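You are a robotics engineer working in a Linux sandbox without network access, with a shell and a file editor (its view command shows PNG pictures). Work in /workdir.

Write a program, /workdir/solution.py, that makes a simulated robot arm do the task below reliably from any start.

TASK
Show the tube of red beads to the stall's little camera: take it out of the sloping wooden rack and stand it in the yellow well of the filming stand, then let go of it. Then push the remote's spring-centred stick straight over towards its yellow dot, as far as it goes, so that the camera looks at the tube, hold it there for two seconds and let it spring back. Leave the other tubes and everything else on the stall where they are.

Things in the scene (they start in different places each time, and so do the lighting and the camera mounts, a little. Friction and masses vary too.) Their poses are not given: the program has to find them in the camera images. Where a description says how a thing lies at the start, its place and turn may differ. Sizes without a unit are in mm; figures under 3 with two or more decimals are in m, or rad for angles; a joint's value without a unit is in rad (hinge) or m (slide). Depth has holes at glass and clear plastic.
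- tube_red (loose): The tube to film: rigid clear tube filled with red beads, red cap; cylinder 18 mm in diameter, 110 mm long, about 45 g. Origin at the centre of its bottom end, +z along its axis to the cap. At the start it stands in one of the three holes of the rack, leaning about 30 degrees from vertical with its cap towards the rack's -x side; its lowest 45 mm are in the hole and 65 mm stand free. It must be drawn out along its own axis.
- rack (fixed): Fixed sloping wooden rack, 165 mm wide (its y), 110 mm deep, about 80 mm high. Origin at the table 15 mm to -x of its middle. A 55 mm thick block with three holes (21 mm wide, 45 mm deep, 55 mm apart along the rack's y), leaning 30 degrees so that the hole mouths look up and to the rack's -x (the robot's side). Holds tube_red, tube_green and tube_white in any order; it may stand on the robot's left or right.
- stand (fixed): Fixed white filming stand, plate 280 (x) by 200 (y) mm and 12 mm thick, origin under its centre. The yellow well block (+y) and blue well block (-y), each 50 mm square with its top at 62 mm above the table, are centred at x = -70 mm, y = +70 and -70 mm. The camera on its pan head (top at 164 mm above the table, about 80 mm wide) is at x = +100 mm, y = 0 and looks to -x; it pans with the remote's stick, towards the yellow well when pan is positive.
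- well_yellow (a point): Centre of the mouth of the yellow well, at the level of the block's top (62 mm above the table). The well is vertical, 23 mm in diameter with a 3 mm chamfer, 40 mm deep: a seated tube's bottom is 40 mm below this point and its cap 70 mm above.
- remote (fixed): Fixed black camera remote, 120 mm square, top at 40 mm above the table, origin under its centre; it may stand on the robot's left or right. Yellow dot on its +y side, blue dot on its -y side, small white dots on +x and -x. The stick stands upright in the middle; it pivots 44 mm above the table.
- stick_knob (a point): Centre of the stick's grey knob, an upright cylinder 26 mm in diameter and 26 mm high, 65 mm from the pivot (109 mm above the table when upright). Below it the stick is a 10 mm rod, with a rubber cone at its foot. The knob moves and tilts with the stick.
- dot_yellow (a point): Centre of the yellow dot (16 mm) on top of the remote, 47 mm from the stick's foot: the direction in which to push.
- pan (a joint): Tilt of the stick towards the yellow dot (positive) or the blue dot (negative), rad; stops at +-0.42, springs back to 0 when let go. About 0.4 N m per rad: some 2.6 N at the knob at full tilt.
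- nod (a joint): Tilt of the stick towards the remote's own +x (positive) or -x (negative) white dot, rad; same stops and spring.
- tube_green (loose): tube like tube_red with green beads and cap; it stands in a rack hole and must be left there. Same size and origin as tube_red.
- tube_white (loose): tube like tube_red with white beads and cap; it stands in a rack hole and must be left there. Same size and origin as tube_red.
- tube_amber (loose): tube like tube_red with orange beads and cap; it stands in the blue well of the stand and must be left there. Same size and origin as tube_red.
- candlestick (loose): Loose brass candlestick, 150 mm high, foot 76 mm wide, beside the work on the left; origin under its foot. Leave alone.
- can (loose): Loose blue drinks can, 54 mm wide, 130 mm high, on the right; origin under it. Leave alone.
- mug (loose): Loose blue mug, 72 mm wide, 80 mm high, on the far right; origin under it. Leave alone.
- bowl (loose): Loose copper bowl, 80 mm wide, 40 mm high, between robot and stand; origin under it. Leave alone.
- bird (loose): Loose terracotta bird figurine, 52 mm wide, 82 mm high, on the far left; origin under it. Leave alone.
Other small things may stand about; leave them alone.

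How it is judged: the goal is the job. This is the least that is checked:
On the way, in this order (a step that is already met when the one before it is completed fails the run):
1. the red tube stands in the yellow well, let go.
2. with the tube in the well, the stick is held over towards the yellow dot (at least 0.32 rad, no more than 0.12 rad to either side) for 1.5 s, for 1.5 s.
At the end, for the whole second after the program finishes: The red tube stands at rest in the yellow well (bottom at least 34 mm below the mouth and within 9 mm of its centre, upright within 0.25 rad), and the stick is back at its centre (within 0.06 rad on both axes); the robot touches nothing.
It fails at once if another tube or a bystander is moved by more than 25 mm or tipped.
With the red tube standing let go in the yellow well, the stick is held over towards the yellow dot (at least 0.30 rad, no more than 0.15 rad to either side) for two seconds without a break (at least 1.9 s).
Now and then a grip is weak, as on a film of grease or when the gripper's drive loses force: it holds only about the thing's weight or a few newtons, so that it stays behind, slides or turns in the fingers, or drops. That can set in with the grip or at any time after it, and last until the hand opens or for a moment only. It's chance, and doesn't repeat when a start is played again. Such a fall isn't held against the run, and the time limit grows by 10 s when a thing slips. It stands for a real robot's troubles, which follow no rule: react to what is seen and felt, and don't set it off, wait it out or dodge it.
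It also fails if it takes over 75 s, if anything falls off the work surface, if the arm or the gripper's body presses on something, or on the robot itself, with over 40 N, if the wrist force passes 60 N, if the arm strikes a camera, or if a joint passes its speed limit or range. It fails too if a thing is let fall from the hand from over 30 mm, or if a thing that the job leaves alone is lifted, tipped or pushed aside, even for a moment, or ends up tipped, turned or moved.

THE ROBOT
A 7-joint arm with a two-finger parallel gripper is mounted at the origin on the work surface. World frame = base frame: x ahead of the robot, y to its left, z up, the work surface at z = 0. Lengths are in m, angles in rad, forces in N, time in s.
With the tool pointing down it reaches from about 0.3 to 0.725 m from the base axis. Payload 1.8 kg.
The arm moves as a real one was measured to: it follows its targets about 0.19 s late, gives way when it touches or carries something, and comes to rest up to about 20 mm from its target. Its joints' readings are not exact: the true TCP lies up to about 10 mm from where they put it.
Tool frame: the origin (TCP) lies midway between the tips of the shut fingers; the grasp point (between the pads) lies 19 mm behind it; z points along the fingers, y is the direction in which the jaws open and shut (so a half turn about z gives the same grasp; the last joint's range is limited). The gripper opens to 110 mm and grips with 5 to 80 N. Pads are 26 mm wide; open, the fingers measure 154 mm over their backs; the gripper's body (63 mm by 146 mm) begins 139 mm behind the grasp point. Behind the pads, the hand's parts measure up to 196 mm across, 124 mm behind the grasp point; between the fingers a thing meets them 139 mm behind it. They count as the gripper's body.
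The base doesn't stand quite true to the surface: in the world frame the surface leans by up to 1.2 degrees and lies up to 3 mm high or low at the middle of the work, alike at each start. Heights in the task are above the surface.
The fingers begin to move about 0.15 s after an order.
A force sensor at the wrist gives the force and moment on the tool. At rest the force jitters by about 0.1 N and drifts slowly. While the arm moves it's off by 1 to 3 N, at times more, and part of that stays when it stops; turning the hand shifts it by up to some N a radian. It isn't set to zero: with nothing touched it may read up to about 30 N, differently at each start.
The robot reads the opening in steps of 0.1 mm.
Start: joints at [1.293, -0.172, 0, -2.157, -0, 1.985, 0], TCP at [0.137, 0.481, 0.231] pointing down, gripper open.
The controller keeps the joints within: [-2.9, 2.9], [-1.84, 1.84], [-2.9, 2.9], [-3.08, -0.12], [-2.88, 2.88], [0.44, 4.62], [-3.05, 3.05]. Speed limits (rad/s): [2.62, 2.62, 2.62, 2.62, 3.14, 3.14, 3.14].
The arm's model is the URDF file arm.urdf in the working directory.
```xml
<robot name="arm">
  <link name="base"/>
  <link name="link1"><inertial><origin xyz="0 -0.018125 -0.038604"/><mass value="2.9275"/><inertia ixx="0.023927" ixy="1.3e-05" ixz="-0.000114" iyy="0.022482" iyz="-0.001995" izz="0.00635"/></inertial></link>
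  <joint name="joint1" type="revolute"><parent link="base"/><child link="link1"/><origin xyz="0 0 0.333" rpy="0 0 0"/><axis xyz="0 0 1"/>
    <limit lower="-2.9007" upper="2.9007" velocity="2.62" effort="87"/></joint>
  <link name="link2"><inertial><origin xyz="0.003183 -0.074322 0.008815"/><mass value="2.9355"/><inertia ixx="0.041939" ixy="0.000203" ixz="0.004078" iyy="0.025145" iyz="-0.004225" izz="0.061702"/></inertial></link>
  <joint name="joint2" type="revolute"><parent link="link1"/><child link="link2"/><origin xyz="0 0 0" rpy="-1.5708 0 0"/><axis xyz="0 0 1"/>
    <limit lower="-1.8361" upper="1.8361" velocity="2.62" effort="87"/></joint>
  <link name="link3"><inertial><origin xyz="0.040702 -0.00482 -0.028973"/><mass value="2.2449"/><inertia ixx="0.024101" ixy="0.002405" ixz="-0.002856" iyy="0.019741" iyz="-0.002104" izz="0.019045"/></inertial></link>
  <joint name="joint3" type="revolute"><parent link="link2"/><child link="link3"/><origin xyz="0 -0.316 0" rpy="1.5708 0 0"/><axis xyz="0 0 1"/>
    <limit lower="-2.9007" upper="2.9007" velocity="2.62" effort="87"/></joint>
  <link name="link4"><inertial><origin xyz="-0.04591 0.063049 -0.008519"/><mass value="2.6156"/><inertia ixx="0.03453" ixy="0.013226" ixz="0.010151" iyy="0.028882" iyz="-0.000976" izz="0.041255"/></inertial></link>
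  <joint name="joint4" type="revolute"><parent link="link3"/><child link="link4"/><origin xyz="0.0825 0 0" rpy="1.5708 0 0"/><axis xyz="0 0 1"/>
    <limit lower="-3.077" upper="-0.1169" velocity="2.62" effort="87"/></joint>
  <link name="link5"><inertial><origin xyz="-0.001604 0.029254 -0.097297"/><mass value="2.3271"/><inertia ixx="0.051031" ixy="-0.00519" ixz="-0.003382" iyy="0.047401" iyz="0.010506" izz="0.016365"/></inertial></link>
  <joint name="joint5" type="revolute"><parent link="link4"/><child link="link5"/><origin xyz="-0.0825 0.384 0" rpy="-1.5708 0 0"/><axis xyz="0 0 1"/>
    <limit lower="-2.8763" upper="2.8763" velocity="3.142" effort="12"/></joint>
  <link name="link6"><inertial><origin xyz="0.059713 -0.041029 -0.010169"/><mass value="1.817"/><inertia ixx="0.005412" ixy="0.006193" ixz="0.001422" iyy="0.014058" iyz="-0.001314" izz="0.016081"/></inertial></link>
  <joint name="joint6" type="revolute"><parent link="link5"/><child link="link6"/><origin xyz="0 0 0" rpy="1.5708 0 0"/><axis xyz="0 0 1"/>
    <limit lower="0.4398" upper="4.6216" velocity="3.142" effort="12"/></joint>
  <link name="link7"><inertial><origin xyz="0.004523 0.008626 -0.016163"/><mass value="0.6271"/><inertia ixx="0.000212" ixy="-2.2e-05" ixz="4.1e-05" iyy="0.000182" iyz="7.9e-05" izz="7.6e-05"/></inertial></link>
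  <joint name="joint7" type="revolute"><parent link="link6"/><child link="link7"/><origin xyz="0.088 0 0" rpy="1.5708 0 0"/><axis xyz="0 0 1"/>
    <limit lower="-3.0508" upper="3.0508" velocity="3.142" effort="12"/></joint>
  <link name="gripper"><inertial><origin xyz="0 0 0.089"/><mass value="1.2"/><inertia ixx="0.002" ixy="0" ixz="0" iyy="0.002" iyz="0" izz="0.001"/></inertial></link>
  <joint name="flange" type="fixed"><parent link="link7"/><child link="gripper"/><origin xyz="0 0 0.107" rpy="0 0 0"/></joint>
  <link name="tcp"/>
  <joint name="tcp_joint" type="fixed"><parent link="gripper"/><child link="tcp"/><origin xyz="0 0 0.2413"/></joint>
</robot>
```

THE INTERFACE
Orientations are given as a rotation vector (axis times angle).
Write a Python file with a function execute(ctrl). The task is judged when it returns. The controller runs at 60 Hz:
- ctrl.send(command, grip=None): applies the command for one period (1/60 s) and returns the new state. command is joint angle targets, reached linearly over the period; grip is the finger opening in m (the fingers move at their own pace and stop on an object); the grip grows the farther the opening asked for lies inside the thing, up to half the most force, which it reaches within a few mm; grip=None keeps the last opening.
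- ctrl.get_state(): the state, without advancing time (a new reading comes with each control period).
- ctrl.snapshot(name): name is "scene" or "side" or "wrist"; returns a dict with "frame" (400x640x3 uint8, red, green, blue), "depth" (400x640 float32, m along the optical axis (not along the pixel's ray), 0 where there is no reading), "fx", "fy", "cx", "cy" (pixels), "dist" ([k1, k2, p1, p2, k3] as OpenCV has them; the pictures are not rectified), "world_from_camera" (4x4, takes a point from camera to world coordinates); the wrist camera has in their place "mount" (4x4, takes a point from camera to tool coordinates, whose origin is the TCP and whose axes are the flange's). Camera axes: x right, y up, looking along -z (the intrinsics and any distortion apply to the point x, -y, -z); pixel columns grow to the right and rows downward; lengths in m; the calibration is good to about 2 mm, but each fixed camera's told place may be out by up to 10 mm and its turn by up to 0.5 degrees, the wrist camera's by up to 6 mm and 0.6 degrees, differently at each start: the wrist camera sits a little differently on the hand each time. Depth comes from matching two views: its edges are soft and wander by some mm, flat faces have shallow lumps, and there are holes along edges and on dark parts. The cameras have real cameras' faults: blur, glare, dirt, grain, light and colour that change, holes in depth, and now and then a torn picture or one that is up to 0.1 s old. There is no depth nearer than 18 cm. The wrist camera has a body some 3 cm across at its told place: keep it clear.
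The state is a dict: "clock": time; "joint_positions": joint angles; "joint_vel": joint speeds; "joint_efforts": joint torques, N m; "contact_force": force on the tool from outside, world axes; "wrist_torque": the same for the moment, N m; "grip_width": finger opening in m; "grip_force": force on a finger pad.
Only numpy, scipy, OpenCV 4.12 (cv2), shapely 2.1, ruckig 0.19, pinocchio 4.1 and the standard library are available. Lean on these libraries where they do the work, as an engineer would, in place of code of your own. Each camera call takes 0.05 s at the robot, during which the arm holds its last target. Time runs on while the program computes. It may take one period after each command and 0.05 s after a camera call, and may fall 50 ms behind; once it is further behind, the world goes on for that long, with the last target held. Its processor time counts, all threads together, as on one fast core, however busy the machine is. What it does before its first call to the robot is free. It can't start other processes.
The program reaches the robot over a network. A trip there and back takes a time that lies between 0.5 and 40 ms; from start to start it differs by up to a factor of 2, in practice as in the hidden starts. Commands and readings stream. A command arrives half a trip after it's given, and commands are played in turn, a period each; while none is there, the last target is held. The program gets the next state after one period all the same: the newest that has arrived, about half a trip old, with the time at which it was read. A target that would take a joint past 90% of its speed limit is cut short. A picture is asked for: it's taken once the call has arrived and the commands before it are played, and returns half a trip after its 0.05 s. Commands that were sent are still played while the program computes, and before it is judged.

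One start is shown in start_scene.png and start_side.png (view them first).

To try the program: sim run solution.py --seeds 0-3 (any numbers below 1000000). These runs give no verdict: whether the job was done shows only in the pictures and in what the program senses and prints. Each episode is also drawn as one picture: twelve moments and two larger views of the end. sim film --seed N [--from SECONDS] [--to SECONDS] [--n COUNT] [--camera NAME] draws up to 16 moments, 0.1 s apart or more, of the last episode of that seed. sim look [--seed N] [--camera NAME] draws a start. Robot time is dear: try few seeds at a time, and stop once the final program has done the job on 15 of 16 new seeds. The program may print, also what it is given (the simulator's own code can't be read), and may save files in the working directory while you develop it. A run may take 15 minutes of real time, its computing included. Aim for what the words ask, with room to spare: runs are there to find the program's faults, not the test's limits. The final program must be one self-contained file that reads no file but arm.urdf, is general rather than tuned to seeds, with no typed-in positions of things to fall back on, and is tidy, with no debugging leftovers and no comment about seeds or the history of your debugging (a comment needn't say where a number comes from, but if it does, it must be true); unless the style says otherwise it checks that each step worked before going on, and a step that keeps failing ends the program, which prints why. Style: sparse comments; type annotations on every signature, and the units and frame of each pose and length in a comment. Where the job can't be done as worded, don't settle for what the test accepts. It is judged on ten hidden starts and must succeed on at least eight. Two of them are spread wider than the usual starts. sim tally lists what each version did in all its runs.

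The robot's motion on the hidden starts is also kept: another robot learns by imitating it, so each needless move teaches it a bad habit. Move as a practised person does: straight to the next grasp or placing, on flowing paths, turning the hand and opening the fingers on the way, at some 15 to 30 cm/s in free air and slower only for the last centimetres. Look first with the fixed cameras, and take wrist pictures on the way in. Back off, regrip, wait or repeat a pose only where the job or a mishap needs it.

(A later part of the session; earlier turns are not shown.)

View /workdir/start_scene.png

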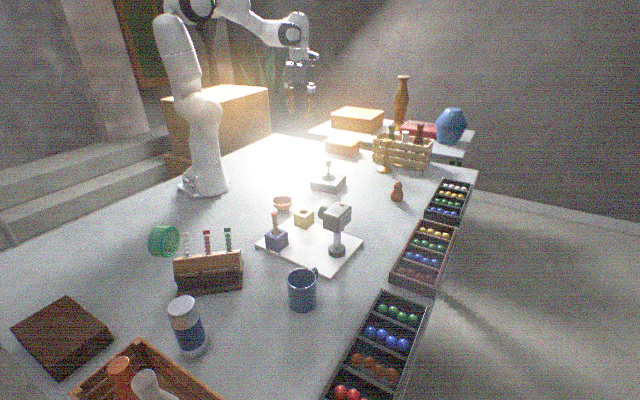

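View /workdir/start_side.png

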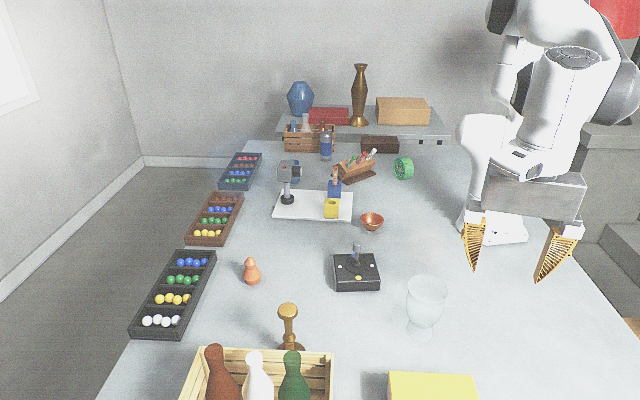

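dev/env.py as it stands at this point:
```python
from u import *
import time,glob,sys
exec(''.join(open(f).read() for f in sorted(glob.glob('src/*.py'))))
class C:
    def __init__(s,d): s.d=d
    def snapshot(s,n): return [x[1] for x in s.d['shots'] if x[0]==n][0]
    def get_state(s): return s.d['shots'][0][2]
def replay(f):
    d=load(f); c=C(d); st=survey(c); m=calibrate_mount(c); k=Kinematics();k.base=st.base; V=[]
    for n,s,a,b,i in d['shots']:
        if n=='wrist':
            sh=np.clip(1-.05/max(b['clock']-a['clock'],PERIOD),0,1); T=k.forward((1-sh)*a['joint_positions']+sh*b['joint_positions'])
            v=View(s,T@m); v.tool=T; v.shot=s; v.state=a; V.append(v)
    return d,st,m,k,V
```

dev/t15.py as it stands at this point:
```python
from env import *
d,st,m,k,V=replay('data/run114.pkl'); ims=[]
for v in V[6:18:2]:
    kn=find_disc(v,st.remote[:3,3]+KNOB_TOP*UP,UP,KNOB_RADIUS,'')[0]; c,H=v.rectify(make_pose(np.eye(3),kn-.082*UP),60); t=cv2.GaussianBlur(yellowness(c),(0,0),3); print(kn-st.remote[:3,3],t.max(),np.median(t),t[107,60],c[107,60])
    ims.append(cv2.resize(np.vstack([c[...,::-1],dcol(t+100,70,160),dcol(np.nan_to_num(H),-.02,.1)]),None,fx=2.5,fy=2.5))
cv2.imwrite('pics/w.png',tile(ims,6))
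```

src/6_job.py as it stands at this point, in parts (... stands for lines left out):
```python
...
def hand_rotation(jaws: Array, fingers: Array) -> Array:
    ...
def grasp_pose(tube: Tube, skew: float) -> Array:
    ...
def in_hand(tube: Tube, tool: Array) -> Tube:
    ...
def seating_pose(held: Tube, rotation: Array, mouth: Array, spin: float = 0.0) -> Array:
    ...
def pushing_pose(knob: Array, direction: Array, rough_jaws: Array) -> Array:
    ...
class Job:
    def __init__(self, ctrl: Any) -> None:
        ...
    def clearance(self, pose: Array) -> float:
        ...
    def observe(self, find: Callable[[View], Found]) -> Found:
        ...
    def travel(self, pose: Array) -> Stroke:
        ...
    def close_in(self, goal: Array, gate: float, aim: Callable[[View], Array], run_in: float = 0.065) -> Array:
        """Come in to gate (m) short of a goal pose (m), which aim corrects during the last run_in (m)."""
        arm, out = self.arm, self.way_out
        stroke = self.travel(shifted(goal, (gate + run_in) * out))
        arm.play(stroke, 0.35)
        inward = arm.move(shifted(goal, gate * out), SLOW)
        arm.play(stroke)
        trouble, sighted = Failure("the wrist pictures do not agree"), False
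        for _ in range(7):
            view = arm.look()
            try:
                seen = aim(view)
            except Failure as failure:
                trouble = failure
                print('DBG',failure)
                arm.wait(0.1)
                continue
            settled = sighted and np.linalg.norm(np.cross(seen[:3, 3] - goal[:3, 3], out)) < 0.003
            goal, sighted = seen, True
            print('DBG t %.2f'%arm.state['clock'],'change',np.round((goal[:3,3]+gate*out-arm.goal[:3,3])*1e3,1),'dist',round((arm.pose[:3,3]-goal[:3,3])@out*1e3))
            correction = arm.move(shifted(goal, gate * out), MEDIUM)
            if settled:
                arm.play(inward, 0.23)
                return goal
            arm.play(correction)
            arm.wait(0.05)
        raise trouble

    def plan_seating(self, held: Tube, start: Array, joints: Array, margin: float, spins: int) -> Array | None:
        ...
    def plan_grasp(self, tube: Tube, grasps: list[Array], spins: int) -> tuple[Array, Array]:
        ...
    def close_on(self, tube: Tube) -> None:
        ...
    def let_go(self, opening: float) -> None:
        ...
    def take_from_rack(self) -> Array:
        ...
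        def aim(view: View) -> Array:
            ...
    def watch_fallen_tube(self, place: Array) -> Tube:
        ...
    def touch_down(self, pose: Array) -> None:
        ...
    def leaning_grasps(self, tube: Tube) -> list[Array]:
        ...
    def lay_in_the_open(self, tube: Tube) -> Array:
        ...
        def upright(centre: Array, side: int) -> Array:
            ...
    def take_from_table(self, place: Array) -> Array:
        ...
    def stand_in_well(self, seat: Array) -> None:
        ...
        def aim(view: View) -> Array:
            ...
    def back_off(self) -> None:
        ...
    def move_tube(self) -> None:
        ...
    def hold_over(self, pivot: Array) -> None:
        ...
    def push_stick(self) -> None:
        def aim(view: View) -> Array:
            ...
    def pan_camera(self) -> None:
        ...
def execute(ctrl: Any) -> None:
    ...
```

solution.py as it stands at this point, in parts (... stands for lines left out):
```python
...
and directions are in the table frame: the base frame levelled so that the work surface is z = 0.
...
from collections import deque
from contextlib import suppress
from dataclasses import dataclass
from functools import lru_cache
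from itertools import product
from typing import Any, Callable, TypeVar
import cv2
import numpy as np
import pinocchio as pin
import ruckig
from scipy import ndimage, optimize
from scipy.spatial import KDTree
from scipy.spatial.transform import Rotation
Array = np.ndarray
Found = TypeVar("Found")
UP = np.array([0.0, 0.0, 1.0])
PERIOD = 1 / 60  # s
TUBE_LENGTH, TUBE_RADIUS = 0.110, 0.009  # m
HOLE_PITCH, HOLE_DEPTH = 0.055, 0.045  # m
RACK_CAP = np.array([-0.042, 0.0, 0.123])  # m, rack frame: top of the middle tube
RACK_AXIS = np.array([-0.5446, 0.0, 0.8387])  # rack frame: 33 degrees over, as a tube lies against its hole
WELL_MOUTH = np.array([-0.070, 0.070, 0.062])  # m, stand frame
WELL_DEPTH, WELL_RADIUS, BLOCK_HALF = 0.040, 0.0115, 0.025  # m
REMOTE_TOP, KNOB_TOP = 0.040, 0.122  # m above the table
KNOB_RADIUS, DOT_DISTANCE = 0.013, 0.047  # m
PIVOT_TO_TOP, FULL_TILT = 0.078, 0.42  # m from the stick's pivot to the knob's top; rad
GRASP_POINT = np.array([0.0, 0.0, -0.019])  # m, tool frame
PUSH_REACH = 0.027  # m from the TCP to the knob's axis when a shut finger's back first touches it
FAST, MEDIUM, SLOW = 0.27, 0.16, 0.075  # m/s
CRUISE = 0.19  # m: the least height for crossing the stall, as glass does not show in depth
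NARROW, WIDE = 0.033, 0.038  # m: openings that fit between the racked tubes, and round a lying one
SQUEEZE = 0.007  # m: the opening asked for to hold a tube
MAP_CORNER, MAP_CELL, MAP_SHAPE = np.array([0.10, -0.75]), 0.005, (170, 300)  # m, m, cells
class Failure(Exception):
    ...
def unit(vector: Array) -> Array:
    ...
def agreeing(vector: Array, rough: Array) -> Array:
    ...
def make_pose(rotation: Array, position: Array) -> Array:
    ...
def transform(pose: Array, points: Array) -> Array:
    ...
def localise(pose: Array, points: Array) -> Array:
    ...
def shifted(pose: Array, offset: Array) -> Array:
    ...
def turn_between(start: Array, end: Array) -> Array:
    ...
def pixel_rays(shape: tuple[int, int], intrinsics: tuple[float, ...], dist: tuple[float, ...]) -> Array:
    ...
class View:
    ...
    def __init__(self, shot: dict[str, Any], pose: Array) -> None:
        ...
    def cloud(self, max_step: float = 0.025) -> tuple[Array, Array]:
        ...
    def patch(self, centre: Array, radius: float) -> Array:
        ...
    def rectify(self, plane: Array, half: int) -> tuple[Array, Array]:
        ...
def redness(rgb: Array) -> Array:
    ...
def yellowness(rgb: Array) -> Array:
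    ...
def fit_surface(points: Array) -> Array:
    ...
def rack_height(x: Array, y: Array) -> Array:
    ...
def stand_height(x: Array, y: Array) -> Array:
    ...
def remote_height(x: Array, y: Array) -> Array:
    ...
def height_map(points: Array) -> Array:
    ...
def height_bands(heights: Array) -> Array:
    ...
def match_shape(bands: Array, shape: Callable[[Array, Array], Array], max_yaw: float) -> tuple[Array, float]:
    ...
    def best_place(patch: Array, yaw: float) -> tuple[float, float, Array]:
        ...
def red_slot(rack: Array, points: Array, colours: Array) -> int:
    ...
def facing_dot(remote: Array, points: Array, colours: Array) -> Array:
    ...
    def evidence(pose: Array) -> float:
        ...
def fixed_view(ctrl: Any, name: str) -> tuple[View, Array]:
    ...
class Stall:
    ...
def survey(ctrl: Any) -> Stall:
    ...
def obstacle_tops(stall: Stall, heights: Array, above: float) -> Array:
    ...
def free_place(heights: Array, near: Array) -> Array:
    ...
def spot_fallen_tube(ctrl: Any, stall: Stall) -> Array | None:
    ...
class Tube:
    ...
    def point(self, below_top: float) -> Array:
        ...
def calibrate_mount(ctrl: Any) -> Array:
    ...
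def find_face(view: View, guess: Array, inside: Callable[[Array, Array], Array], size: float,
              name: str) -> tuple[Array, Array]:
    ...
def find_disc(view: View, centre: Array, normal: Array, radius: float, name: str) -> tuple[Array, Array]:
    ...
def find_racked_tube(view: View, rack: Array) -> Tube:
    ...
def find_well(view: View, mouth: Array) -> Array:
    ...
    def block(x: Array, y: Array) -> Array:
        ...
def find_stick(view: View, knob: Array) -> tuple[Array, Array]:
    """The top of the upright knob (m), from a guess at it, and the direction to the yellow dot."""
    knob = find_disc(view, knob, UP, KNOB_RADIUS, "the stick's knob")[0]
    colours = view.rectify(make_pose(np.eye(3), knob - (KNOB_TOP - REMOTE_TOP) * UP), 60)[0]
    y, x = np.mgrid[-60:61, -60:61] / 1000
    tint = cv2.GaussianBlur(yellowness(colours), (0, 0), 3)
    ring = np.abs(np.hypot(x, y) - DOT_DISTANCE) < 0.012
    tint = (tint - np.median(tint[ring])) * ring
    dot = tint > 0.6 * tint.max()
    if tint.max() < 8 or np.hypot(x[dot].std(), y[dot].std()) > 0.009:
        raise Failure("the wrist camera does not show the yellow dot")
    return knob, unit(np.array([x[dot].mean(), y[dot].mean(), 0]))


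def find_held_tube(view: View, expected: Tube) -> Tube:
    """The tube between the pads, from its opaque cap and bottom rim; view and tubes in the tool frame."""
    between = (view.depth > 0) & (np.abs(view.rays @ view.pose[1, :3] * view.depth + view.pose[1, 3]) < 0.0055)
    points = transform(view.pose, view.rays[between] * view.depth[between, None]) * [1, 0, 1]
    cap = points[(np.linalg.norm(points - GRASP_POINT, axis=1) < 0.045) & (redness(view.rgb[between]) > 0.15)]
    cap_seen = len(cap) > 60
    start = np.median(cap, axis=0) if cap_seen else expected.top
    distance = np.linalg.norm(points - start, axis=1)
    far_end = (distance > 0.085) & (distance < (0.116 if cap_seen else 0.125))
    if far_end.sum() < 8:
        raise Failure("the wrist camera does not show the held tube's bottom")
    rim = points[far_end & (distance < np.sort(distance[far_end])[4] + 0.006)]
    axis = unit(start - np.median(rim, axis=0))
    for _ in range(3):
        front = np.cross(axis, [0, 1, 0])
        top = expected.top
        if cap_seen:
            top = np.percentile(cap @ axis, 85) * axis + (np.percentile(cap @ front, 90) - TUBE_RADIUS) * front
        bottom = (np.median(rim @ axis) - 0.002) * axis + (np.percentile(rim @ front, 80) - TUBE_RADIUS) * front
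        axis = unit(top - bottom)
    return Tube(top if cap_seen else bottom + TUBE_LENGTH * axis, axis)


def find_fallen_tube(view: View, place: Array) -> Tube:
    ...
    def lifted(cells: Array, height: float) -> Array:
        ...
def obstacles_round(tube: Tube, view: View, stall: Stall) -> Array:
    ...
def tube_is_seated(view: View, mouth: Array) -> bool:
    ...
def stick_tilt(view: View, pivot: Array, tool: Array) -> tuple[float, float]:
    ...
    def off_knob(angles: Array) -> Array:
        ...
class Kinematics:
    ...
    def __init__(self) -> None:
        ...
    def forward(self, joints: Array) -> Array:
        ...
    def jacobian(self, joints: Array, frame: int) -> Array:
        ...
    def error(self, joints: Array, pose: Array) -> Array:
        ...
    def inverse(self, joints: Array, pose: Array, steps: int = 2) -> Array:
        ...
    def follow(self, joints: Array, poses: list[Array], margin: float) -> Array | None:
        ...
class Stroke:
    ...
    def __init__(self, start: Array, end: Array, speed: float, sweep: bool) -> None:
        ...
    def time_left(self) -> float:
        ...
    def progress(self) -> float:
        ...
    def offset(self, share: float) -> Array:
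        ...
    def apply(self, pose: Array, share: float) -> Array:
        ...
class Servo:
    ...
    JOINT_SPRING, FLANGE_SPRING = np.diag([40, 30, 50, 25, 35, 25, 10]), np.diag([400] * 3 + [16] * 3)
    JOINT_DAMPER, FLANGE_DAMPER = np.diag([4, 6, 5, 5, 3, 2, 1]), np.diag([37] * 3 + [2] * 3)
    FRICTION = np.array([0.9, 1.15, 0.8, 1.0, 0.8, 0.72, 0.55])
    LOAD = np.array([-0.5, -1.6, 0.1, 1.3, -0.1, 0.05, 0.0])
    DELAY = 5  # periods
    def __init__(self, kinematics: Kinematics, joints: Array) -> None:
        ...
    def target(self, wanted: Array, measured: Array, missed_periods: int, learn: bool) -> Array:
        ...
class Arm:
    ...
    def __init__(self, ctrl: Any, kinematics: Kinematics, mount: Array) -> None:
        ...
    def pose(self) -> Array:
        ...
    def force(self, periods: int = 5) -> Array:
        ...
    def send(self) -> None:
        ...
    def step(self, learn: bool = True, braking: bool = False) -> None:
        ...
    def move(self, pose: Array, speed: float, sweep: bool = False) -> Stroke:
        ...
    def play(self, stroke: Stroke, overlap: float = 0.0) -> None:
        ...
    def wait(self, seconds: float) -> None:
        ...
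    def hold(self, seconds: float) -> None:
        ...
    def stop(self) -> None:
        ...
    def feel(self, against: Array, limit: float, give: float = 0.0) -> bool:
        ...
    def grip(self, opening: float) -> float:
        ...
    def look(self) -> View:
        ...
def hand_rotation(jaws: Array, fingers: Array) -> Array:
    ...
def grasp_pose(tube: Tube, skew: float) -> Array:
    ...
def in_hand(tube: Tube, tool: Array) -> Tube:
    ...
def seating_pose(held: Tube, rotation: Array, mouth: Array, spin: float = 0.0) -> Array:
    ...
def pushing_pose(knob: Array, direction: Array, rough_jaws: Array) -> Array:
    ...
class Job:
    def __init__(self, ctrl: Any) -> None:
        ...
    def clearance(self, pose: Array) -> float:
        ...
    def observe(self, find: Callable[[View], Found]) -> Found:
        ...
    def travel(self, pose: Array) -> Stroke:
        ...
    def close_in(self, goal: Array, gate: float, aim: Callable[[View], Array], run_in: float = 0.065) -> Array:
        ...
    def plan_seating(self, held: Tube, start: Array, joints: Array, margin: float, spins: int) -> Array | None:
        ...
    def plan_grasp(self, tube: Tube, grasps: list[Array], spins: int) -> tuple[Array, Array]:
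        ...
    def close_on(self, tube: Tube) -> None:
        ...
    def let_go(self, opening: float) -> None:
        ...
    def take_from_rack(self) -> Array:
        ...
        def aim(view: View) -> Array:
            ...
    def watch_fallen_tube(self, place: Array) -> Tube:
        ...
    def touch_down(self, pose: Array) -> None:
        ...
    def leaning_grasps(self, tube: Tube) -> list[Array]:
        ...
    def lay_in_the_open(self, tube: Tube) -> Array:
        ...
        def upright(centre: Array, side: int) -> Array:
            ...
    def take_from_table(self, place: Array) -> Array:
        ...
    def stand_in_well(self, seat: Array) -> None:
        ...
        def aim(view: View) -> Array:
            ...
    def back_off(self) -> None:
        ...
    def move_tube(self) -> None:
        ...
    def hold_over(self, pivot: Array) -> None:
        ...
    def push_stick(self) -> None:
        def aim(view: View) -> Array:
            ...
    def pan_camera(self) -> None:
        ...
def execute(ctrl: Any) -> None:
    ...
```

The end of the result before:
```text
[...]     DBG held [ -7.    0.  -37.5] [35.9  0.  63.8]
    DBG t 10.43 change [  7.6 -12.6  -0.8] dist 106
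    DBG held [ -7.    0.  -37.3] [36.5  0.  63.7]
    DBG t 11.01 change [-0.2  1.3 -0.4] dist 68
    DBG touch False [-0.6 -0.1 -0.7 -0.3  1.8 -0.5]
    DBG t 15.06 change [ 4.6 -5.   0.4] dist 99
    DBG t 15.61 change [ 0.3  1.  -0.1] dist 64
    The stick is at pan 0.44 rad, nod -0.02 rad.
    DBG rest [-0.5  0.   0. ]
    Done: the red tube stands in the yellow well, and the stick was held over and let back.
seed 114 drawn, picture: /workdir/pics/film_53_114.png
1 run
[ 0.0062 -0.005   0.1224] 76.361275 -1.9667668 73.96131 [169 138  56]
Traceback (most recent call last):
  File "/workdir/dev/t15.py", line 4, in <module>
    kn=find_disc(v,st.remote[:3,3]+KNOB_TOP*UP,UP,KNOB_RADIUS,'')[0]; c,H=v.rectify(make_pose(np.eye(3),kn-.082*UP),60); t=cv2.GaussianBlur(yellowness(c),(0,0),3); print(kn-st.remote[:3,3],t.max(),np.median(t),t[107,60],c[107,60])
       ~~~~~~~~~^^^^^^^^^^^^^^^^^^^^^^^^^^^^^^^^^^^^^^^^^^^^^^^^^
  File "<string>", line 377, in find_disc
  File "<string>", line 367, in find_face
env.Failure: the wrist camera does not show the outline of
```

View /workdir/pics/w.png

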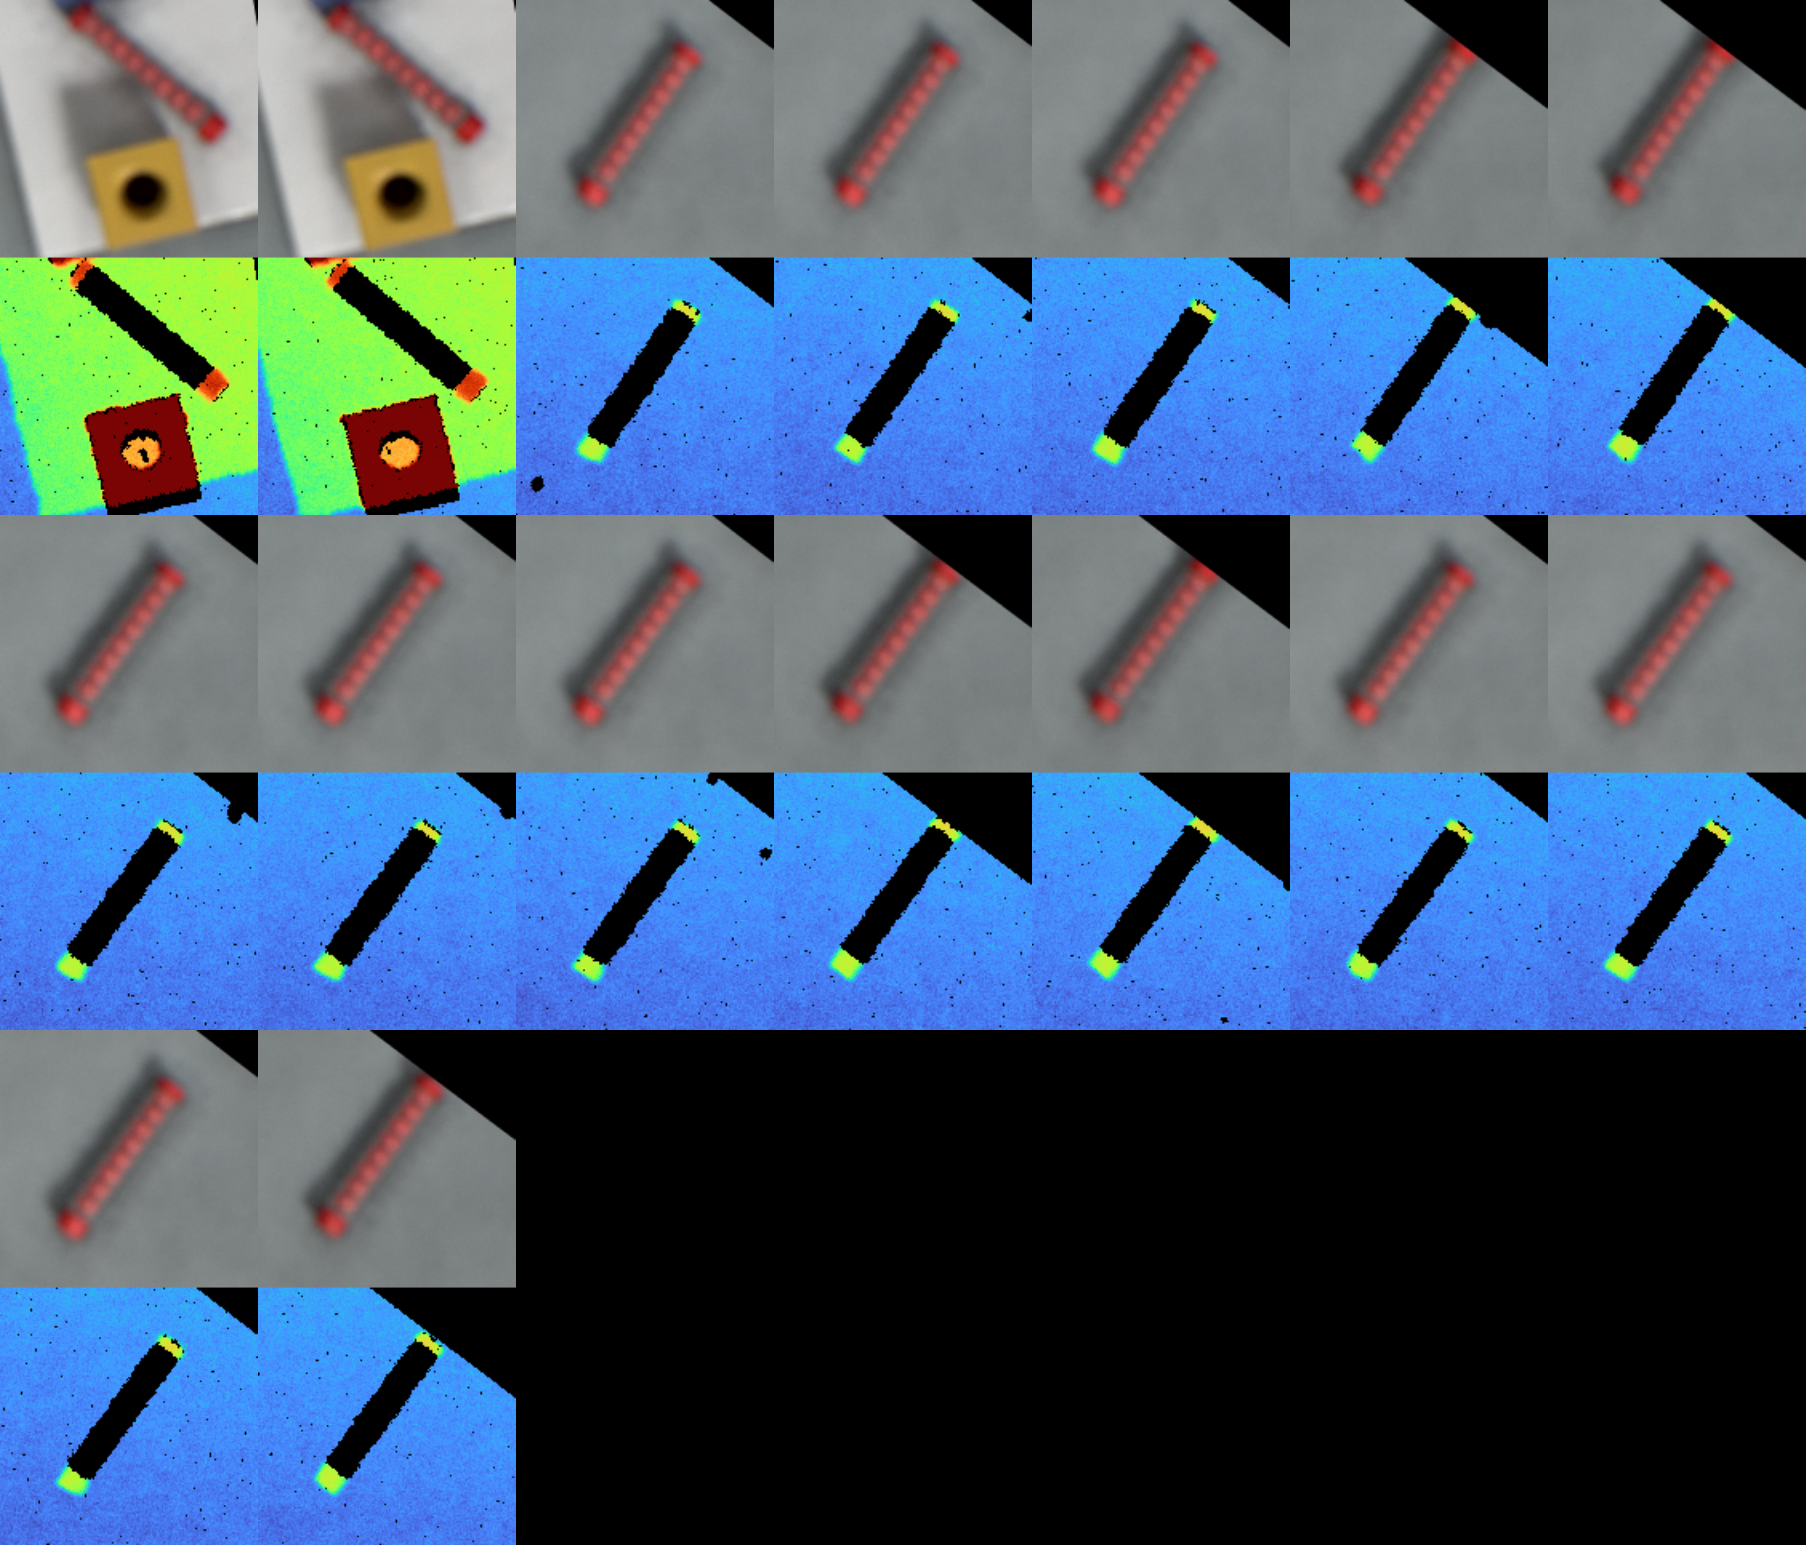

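```bash
cd /workdir; cat > dev/t15.py <<'E'
from env import *
y,x=np.mgrid[-60:61,-60:61]/1000; ring=abs(np.hypot(x,y)-.047)<.012; ims=[]
for f in [114]+list(range(13))+[14,15]:
  d,st,m,k,V=replay(f'data/run{f}.pkl'); o=[]
  for v in (V[-4],V[-3],V[-1]):
    g=st.remote[:3,3]+KNOB_TOP*UP
    kn=find_disc(v,g,UP,KNOB_RADIUS,'')[0]; c,H=v.rectify(make_pose(np.eye(3),kn-.082*UP),60); t=cv2.GaussianBlur(yellowness(c),(0,0),3); t-=np.median(t[ring]); fr=x*st.remote[0,1]+y*st.remote[1,1]>.02
    try: r='%.2f'%(find_stick(v,g)[1]@st.remote[:3,0])
    except Failure: r='FAIL'
    o.append('dot %3d other %3d %s'%(t[ring&fr].max(),t[ring&~fr].max(),r))
    if f==114: ims.append(cv2.resize(np.vstack([c[...,::-1],dcol(t*ring+100,70,190)]),None,fx=2.5,fy=2.5))
  print(f,o)
cv2.imwrite('pics/w.png',tile(ims,3))
E
python3 dev/t15.py
```

View /workdir/pics/w.png

```text
114 ['dot  78 other  12 0.04', 'dot  79 other  44 0.02', 'dot  79 other  51 FAIL']
0 ['dot  98 other  39 0.04', 'dot  97 other  50 0.03', 'dot  96 other  56 0.03']
1 ['dot  83 other  27 0.08', 'dot  83 other  42 0.07', 'dot  83 other  43 0.07']
2 ['dot  74 other  14 -0.02', 'dot  68 other  18 -0.03', 'dot  67 other  18 -0.03']
3 ['dot  63 other  10 0.02', 'dot  62 other  15 0.02', 'dot  62 other  19 0.02']
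4 ['dot  91 other  27 0.03', 'dot  92 other  28 0.06', 'dot  91 other  28 0.04']
5 ['dot  84 other  13 0.13', 'dot  85 other  33 0.10', 'dot  85 other  34 0.11']
6 ['dot  64 other  17 0.02', 'dot  84 other  19 0.03', 'dot  73 other  18 -0.00']
7 ['dot  93 other  32 0.04', 'dot  94 other  36 0.01', 'dot  95 other  43 0.03']
8 ['dot 101 other  26 0.09', 'dot 100 other  25 0.10', 'dot  99 other  26 0.09']
9 ['dot  84 other  35 0.07', 'dot  86 other  39 0.06', 'dot  85 other  40 0.07']
10 ['dot 106 other  50 0.06', 'dot 112 other  46 0.06', 'dot 110 other  46 0.05']
11 ['dot 104 other  18 0.17', 'dot 106 other  33 0.17', 'dot 103 other  32 0.19']
12 ['dot  82 other  17 0.02', 'dot  70 other  41 0.02', 'dot  79 other  53 FAIL']
14 ['dot  84 other  24 0.10', 'dot  87 other  50 0.09', 'dot  85 other  48 0.09']
15 ['dot 104 other  48 -0.03', 'dot 104 other  61 -0.01', 'dot 103 other  62 FAIL']
```

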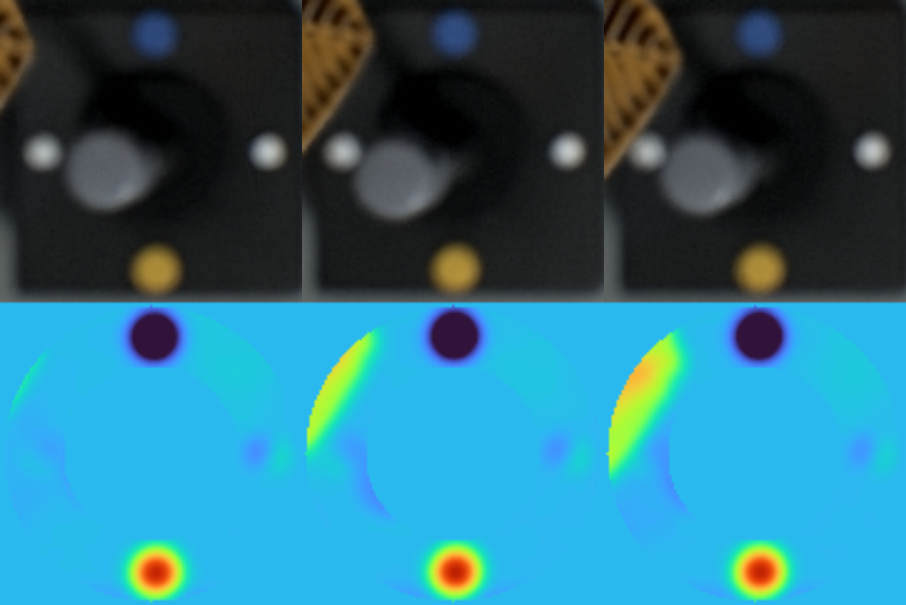

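```bash
cd /workdir/dev; python3 - <<'E'
s=open('/workdir/src/4_wrist.py').read()
i=s.index('    colours = view.rectify(make_pose(np.eye(3), knob');j=s.index('def find_held_tube')
s=s[:i]+'''    tint = yellowness(view.rectify(make_pose(np.eye(3), knob - (KNOB_TOP - REMOTE_TOP) * UP), 80)[0])
    y, x = np.mgrid[-80:81, -80:81] / 1000
    # The fingers are yellowish too, but they are no small spot with a blue one opposite.
    spots = cv2.GaussianBlur(tint, (0, 0), 4) - cv2.GaussianBlur(tint, (0, 0), 10)
    pairs = (spots - spots[::-1, ::-1]) * (np.abs(np.hypot(x, y) - DOT_DISTANCE) < 0.008)
    if pairs.max() < 10:
        raise Failure("the wrist camera does not show the yellow dot")
    labels = ndimage.label(pairs > 0.6 * pairs.max())[0]
    dot = labels == labels.flat[pairs.argmax()]
    return knob, unit(np.array([x[dot].mean(), y[dot].mean(), 0]))


'''+s[j:]
open('/workdir/src/4_wrist.py','w').write(s)
s=open('t15.py').read()
s=s.replace("-60:61","-80:81").replace("UP),60)","UP),80)").replace("<.012","<.008").replace("t=cv2.GaussianBlur(yellowness(c),(0,0),3); t-=np.median(t[ring]);","t=yellowness(c);t=cv2.GaussianBlur(t,(0,0),4)-cv2.GaussianBlur(t,(0,0),10);t=t-t[::-1,::-1];")
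open('t15.py','w').write(s)
E
cd ..; python3 dev/t15.py; cat src/*.py | grep -v "print('DBG" > solution.py; diff dev/v1.py solution.py | wc -l
```

```text
114 ['dot  81 other  10 0.01', 'dot  85 other  12 0.01', 'dot  81 other  12 0.01']
0 ['dot 107 other  19 0.05', 'dot 108 other  17 0.05', 'dot 109 other  17 0.05']
1 ['dot  77 other  10 0.05', 'dot  78 other  11 0.05', 'dot  78 other  11 0.05']
2 ['dot  74 other  15 -0.03', 'dot  79 other  13 -0.04', 'dot  73 other  12 -0.04']
3 ['dot  76 other  11 0.01', 'dot  77 other  11 0.01', 'dot  76 other  11 0.01']
4 ['dot  90 other  14 0.03', 'dot  91 other  13 0.04', 'dot  90 other  14 0.03']
5 ['dot  80 other  11 0.10', 'dot  86 other  12 0.09', 'dot  81 other  11 0.09']
6 ['dot  69 other  11 0.03', 'dot  82 other  13 0.04', 'dot  74 other  11 0.03']
7 ['dot  96 other  13 0.01', 'dot  96 other  13 0.01', 'dot 100 other  11 0.01']
8 ['dot  92 other  13 0.10', 'dot  93 other  14 0.10', 'dot  89 other  14 0.10']
9 ['dot  85 other  12 0.04', 'dot  91 other  12 0.04', 'dot  85 other  12 0.04']
10 ['dot 106 other  15 0.07', 'dot 110 other  16 0.07', 'dot 108 other  16 0.07']
11 ['dot  83 other  13 0.17', 'dot  95 other  14 0.18', 'dot  89 other  13 0.18']
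12 ['dot  81 other  11 0.01', 'dot  67 other   9 0.00', 'dot  76 other  11 0.00']
14 ['dot  87 other  12 0.07', 'dot  91 other  13 0.06', 'dot  90 other  13 0.07']
15 ['dot 103 other  17 -0.01', 'dot 104 other  15 -0.01', 'dot  98 other  12 -0.01']
18
```

```bash
cd /workdir; sed -i 's/pairs.max() < 10/pairs.max() < 20/' src/4_wrist.py; cat src/*.py | grep -v "print('DBG" > solution.py; sim run solution.py --seeds 200-207 | grep -v -e drawn -e printed:
```

```text
seed 200: ran (21.02 s, 0.45 s of it while the program computed)
  peaks (forces smoothed over 0.04 s; joint_speed as a share of its limit): {'wrist_N': 15.01, 'joint_speed': 0.29}
    The stick is at pan 0.44 rad, nod -0.03 rad.
    Done: the red tube stands in the yellow well, and the stick was held over and let back.
seed 201: ran (20.87 s, 0.46 s of it while the program computed)
  peaks (forces smoothed over 0.04 s; joint_speed as a share of its limit): {'wrist_N': 13.5, 'joint_speed': 0.28}
    The stick is at pan 0.45 rad, nod -0.03 rad.
    Done: the red tube stands in the yellow well, and the stick was held over and let back.
seed 202: ran (20.44 s, 0.45 s of it while the program computed)
  peaks (forces smoothed over 0.04 s; joint_speed as a share of its limit): {'wrist_N': 15.7, 'joint_speed': 0.32}
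    The stick is at pan 0.44 rad, nod -0.02 rad.
    Done: the red tube stands in the yellow well, and the stick was held over and let back.
seed 203: ran (20.65 s, 0.43 s of it while the program computed)
  peaks (forces smoothed over 0.04 s; joint_speed as a share of its limit): {'wrist_N': 15.46, 'joint_speed': 0.52}
    The stick is at pan 0.44 rad, nod -0.04 rad.
    Done: the red tube stands in the yellow well, and the stick was held over and let back.
seed 204: ran (21.8 s, 0.42 s of it while the program computed)
  peaks (forces smoothed over 0.04 s; joint_speed as a share of its limit): {'wrist_N': 14.74, 'joint_speed': 0.27}
    The stick is at pan 0.47 rad, nod -0.03 rad.
    Done: the red tube stands in the yellow well, and the stick was held over and let back.
seed 205: ran (21.95 s, 0.42 s of it while the program computed)
  peaks (forces smoothed over 0.04 s; joint_speed as a share of its limit): {'wrist_N': 13.79, 'joint_speed': 0.54}
    The stick is at pan 0.44 rad, nod -0.04 rad.
    Done: the red tube stands in the yellow well, and the stick was held over and let back.
seed 206: ran (20.41 s, 0.45 s of it while the program computed)
  peaks (forces smoothed over 0.04 s; joint_speed as a share of its limit): {'wrist_N': 15.36, 'joint_speed': 0.52}
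    The stick is at pan 0.45 rad, nod -0.02 rad.
    Done: the red tube stands in the yellow well, and the stick was held over and let back.
seed 207: ran (20.62 s, 0.44 s of it while the program computed)
  peaks (forces smoothed over 0.04 s; joint_speed as a share of its limit): {'wrist_N': 14.41, 'joint_speed': 0.37}
    The stick is at pan 0.44 rad, nod -0.03 rad.
    Done: the red tube stands in the yellow well, and the stick was held over and let back.
8 run
```

```bash
cd /workdir; sim run solution.py --seeds 208-215 | grep -v -e drawn -e printed:; python3 - <<'E'
import cv2,glob,numpy as np
I=[cv2.imread(sorted(glob.glob(f'pics/film_*_{s}.png'))[-1]) for s in range(200,216)]
T=[np.hstack([np.vstack([i[65:215,50:250],i[515:665,950:1150]]),i[790:1090,760:1060]]) for i in I]
cv2.imwrite('pics/end_a.png',np.vstack([np.hstack(T[k:k+4]) for k in (0,4,8,12)]))
E
sim tally | tail -8; grep -n -i -e dbg -e seed -e "open(" solution.py
```

View /workdir/pics/end_a.png

```text
seed 208: ran (20.77 s, 0.48 s of it while the program computed)
  peaks (forces smoothed over 0.04 s; joint_speed as a share of its limit): {'wrist_N': 14.46, 'joint_speed': 0.33}
    The stick is at pan 0.43 rad, nod -0.01 rad.
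    Done: the red tube stands in the yellow well, and the stick was held over and let back.
seed 209: ran (22.99 s, 0.45 s of it while the program computed)
  peaks (forces smoothed over 0.04 s; joint_speed as a share of its limit): {'wrist_N': 14.53, 'joint_speed': 0.41}
    The stick is at pan 0.45 rad, nod -0.02 rad.
    Done: the red tube stands in the yellow well, and the stick was held over and let back.
seed 210: ran (23.65 s, 0.46 s of it while the program computed)
  peaks (forces smoothed over 0.04 s; joint_speed as a share of its limit): {'wrist_N': 17.04, 'joint_speed': 0.26}
    The stick is at pan 0.44 rad, nod -0.02 rad.
    Done: the red tube stands in the yellow well, and the stick was held over and let back.
seed 211: ran (21.02 s, 0.47 s of it while the program computed)
  peaks (forces smoothed over 0.04 s; joint_speed as a share of its limit): {'wrist_N': 15.07, 'joint_speed': 0.42}
    The stick is at pan 0.44 rad, nod -0.04 rad.
    Done: the red tube stands in the yellow well, and the stick was held over and let back.
seed 212: ran (22.4 s, 0.39 s of it while the program computed)
  peaks (forces smoothed over 0.04 s; joint_speed as a share of its limit): {'wrist_N': 14.74, 'joint_speed': 0.35}
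    The stick is at pan 0.42 rad, nod -0.00 rad.
    Done: the red tube stands in the yellow well, and the stick was held over and let back.
seed 213: ran (23.04 s, 0.45 s of it while the program computed)
  peaks (forces smoothed over 0.04 s; joint_speed as a share of its limit): {'wrist_N': 16.98, 'joint_speed': 0.45}
    The stick is at pan 0.45 rad, nod -0.04 rad.
    Done: the red tube stands in the yellow well, and the stick was held over and let back.
seed 214: ran (20.51 s, 0.45 s of it while the program computed)
  peaks (forces smoothed over 0.04 s; joint_speed as a share of its limit): {'wrist_N': 13.73, 'joint_speed': 0.45}
    The stick is at pan 0.45 rad, nod -0.03 rad.
    Done: the red tube stands in the yellow well, and the stick was held over and let back.
seed 215: ran (24.99 s, 0.45 s of it while the program computed)
  peaks (forces smoothed over 0.04 s; joint_speed as a share of its limit): {'wrist_N': 14.12, 'joint_speed': 0.47}
    Looking for the tube again: the tube slipped out of the fingers.
    The stick is at pan 0.44 rad, nod -0.01 rad.
    Done: the red tube stands in the yellow well, and the stick was held over and let back.
8 run
version 8, dev/q.py: 3 runs, on seeds 11-13; peak wrist force 4 N, highest fall 138 mm, largest shift of a thing to be left alone 2 mm
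version 9, dev/q.py: 3 runs, on seeds 11-13; peak wrist force 14 N, highest fall 108 mm, largest shift of a thing to be left alone 0 mm
version 10, dev/q.py: 3 runs, on seeds 11-13; peak wrist force 16 N, highest fall 146 mm, largest shift of a thing to be left alone 7 mm
version 11, dev/q.py: 1 runs, on seeds 13; peak wrist force 3 N, highest fall 119 mm, largest shift of a thing to be left alone 0 mm
version 12, dev/q.py: 2 runs, on seeds 14-15; peak wrist force 14 N, highest fall 117 mm, largest shift of a thing to be left alone 9 mm
version 13, solution.py: 16 runs, on seeds 100-115; peak wrist force 17 N, highest fall 0 mm, largest shift of a thing to be left alone 0 mm
version 14, dev/p.py: 1 runs, on seeds 114; peak wrist force 15 N, highest fall 0 mm, largest shift of a thing to be left alone 0 mm
version 15, solution.py as it stands: 16 runs, on seeds 200-215; peak wrist force 17 N, highest fall 0 mm, largest shift of a thing to be left alone 0 mm
930:    def lay_in_the_open(self, tube: Tube) -> Array:
966:            tube = self.watch_fallen_tube(self.lay_in_the_open(tube))
```

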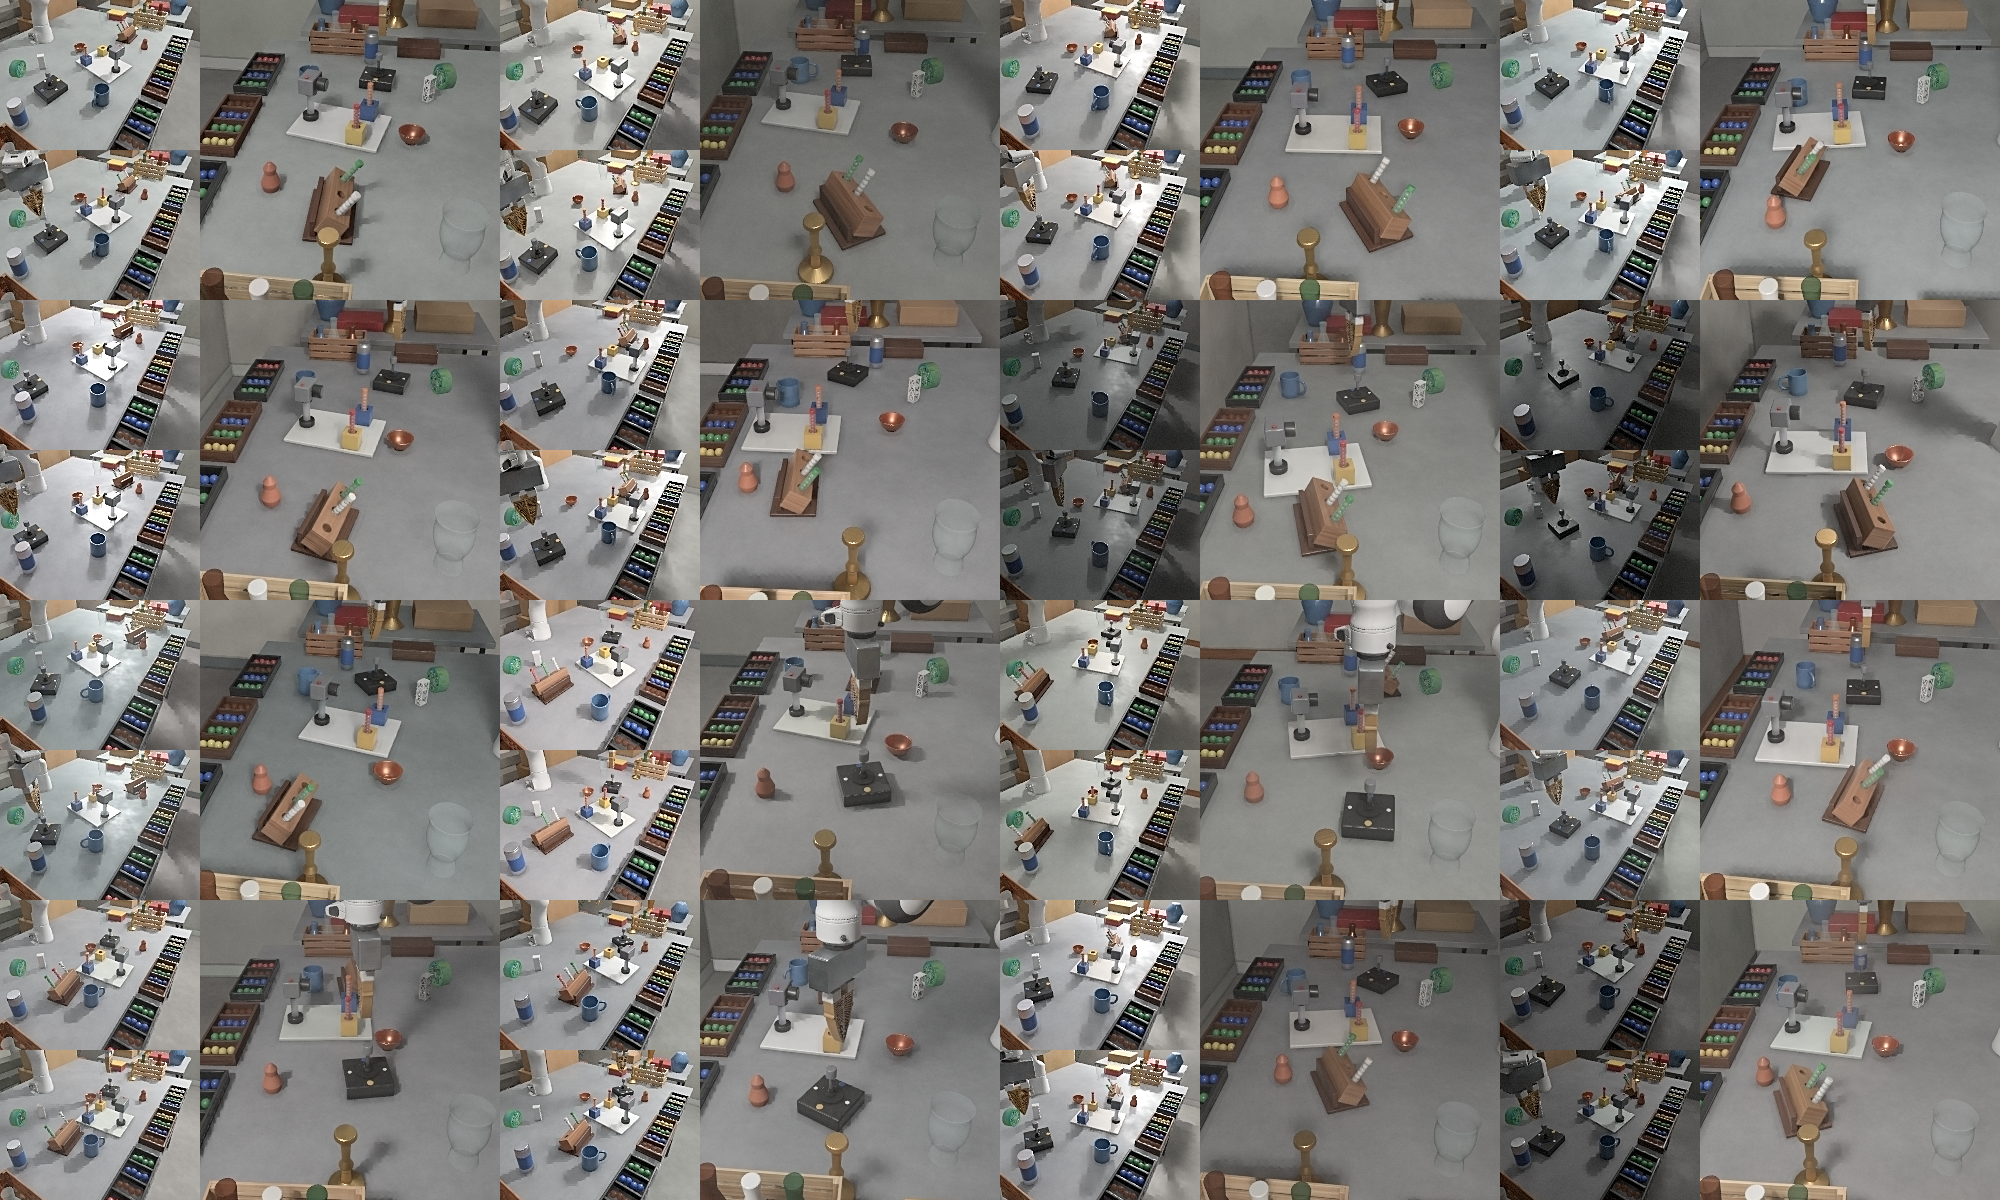

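```bash
cd /workdir; sim tally
```

```text
versions 1-3: 14 runs
version 4, dev/p.py: 6 runs, on seeds 2-7; peak wrist force 8 N, highest fall 0 mm, largest shift of a thing to be left alone 0 mm
version 5, dev/q.py: 1 runs, on seeds 8; peak wrist force 13 N, highest fall 0 mm, largest shift of a thing to be left alone 0 mm
version 6, dev/q.py: 2 runs, on seeds 9-10; peak wrist force 14 N, highest fall 83 mm, largest shift of a thing to be left alone 0 mm
version 7, dev/q.py: 1 runs, on seeds 9; peak wrist force 13 N, highest fall 0 mm, largest shift of a thing to be left alone 0 mm
version 8, dev/q.py: 3 runs, on seeds 11-13; peak wrist force 4 N, highest fall 138 mm, largest shift of a thing to be left alone 2 mm
version 9, dev/q.py: 3 runs, on seeds 11-13; peak wrist force 14 N, highest fall 108 mm, largest shift of a thing to be left alone 0 mm
version 10, dev/q.py: 3 runs, on seeds 11-13; peak wrist force 16 N, highest fall 146 mm, largest shift of a thing to be left alone 7 mm
version 11, dev/q.py: 1 runs, on seeds 13; peak wrist force 3 N, highest fall 119 mm, largest shift of a thing to be left alone 0 mm
version 12, dev/q.py: 2 runs, on seeds 14-15; peak wrist force 14 N, highest fall 117 mm, largest shift of a thing to be left alone 9 mm
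version 13, solution.py: 16 runs, on seeds 100-115; peak wrist force 17 N, highest fall 0 mm, largest shift of a thing to be left alone 0 mm
version 14, dev/p.py: 1 runs, on seeds 114; peak wrist force 15 N, highest fall 0 mm, largest shift of a thing to be left alone 0 mm
version 15, solution.py as it stands: 16 runs, on seeds 200-215; peak wrist force 17 N, highest fall 0 mm, largest shift of a thing to be left alone 0 mm
```

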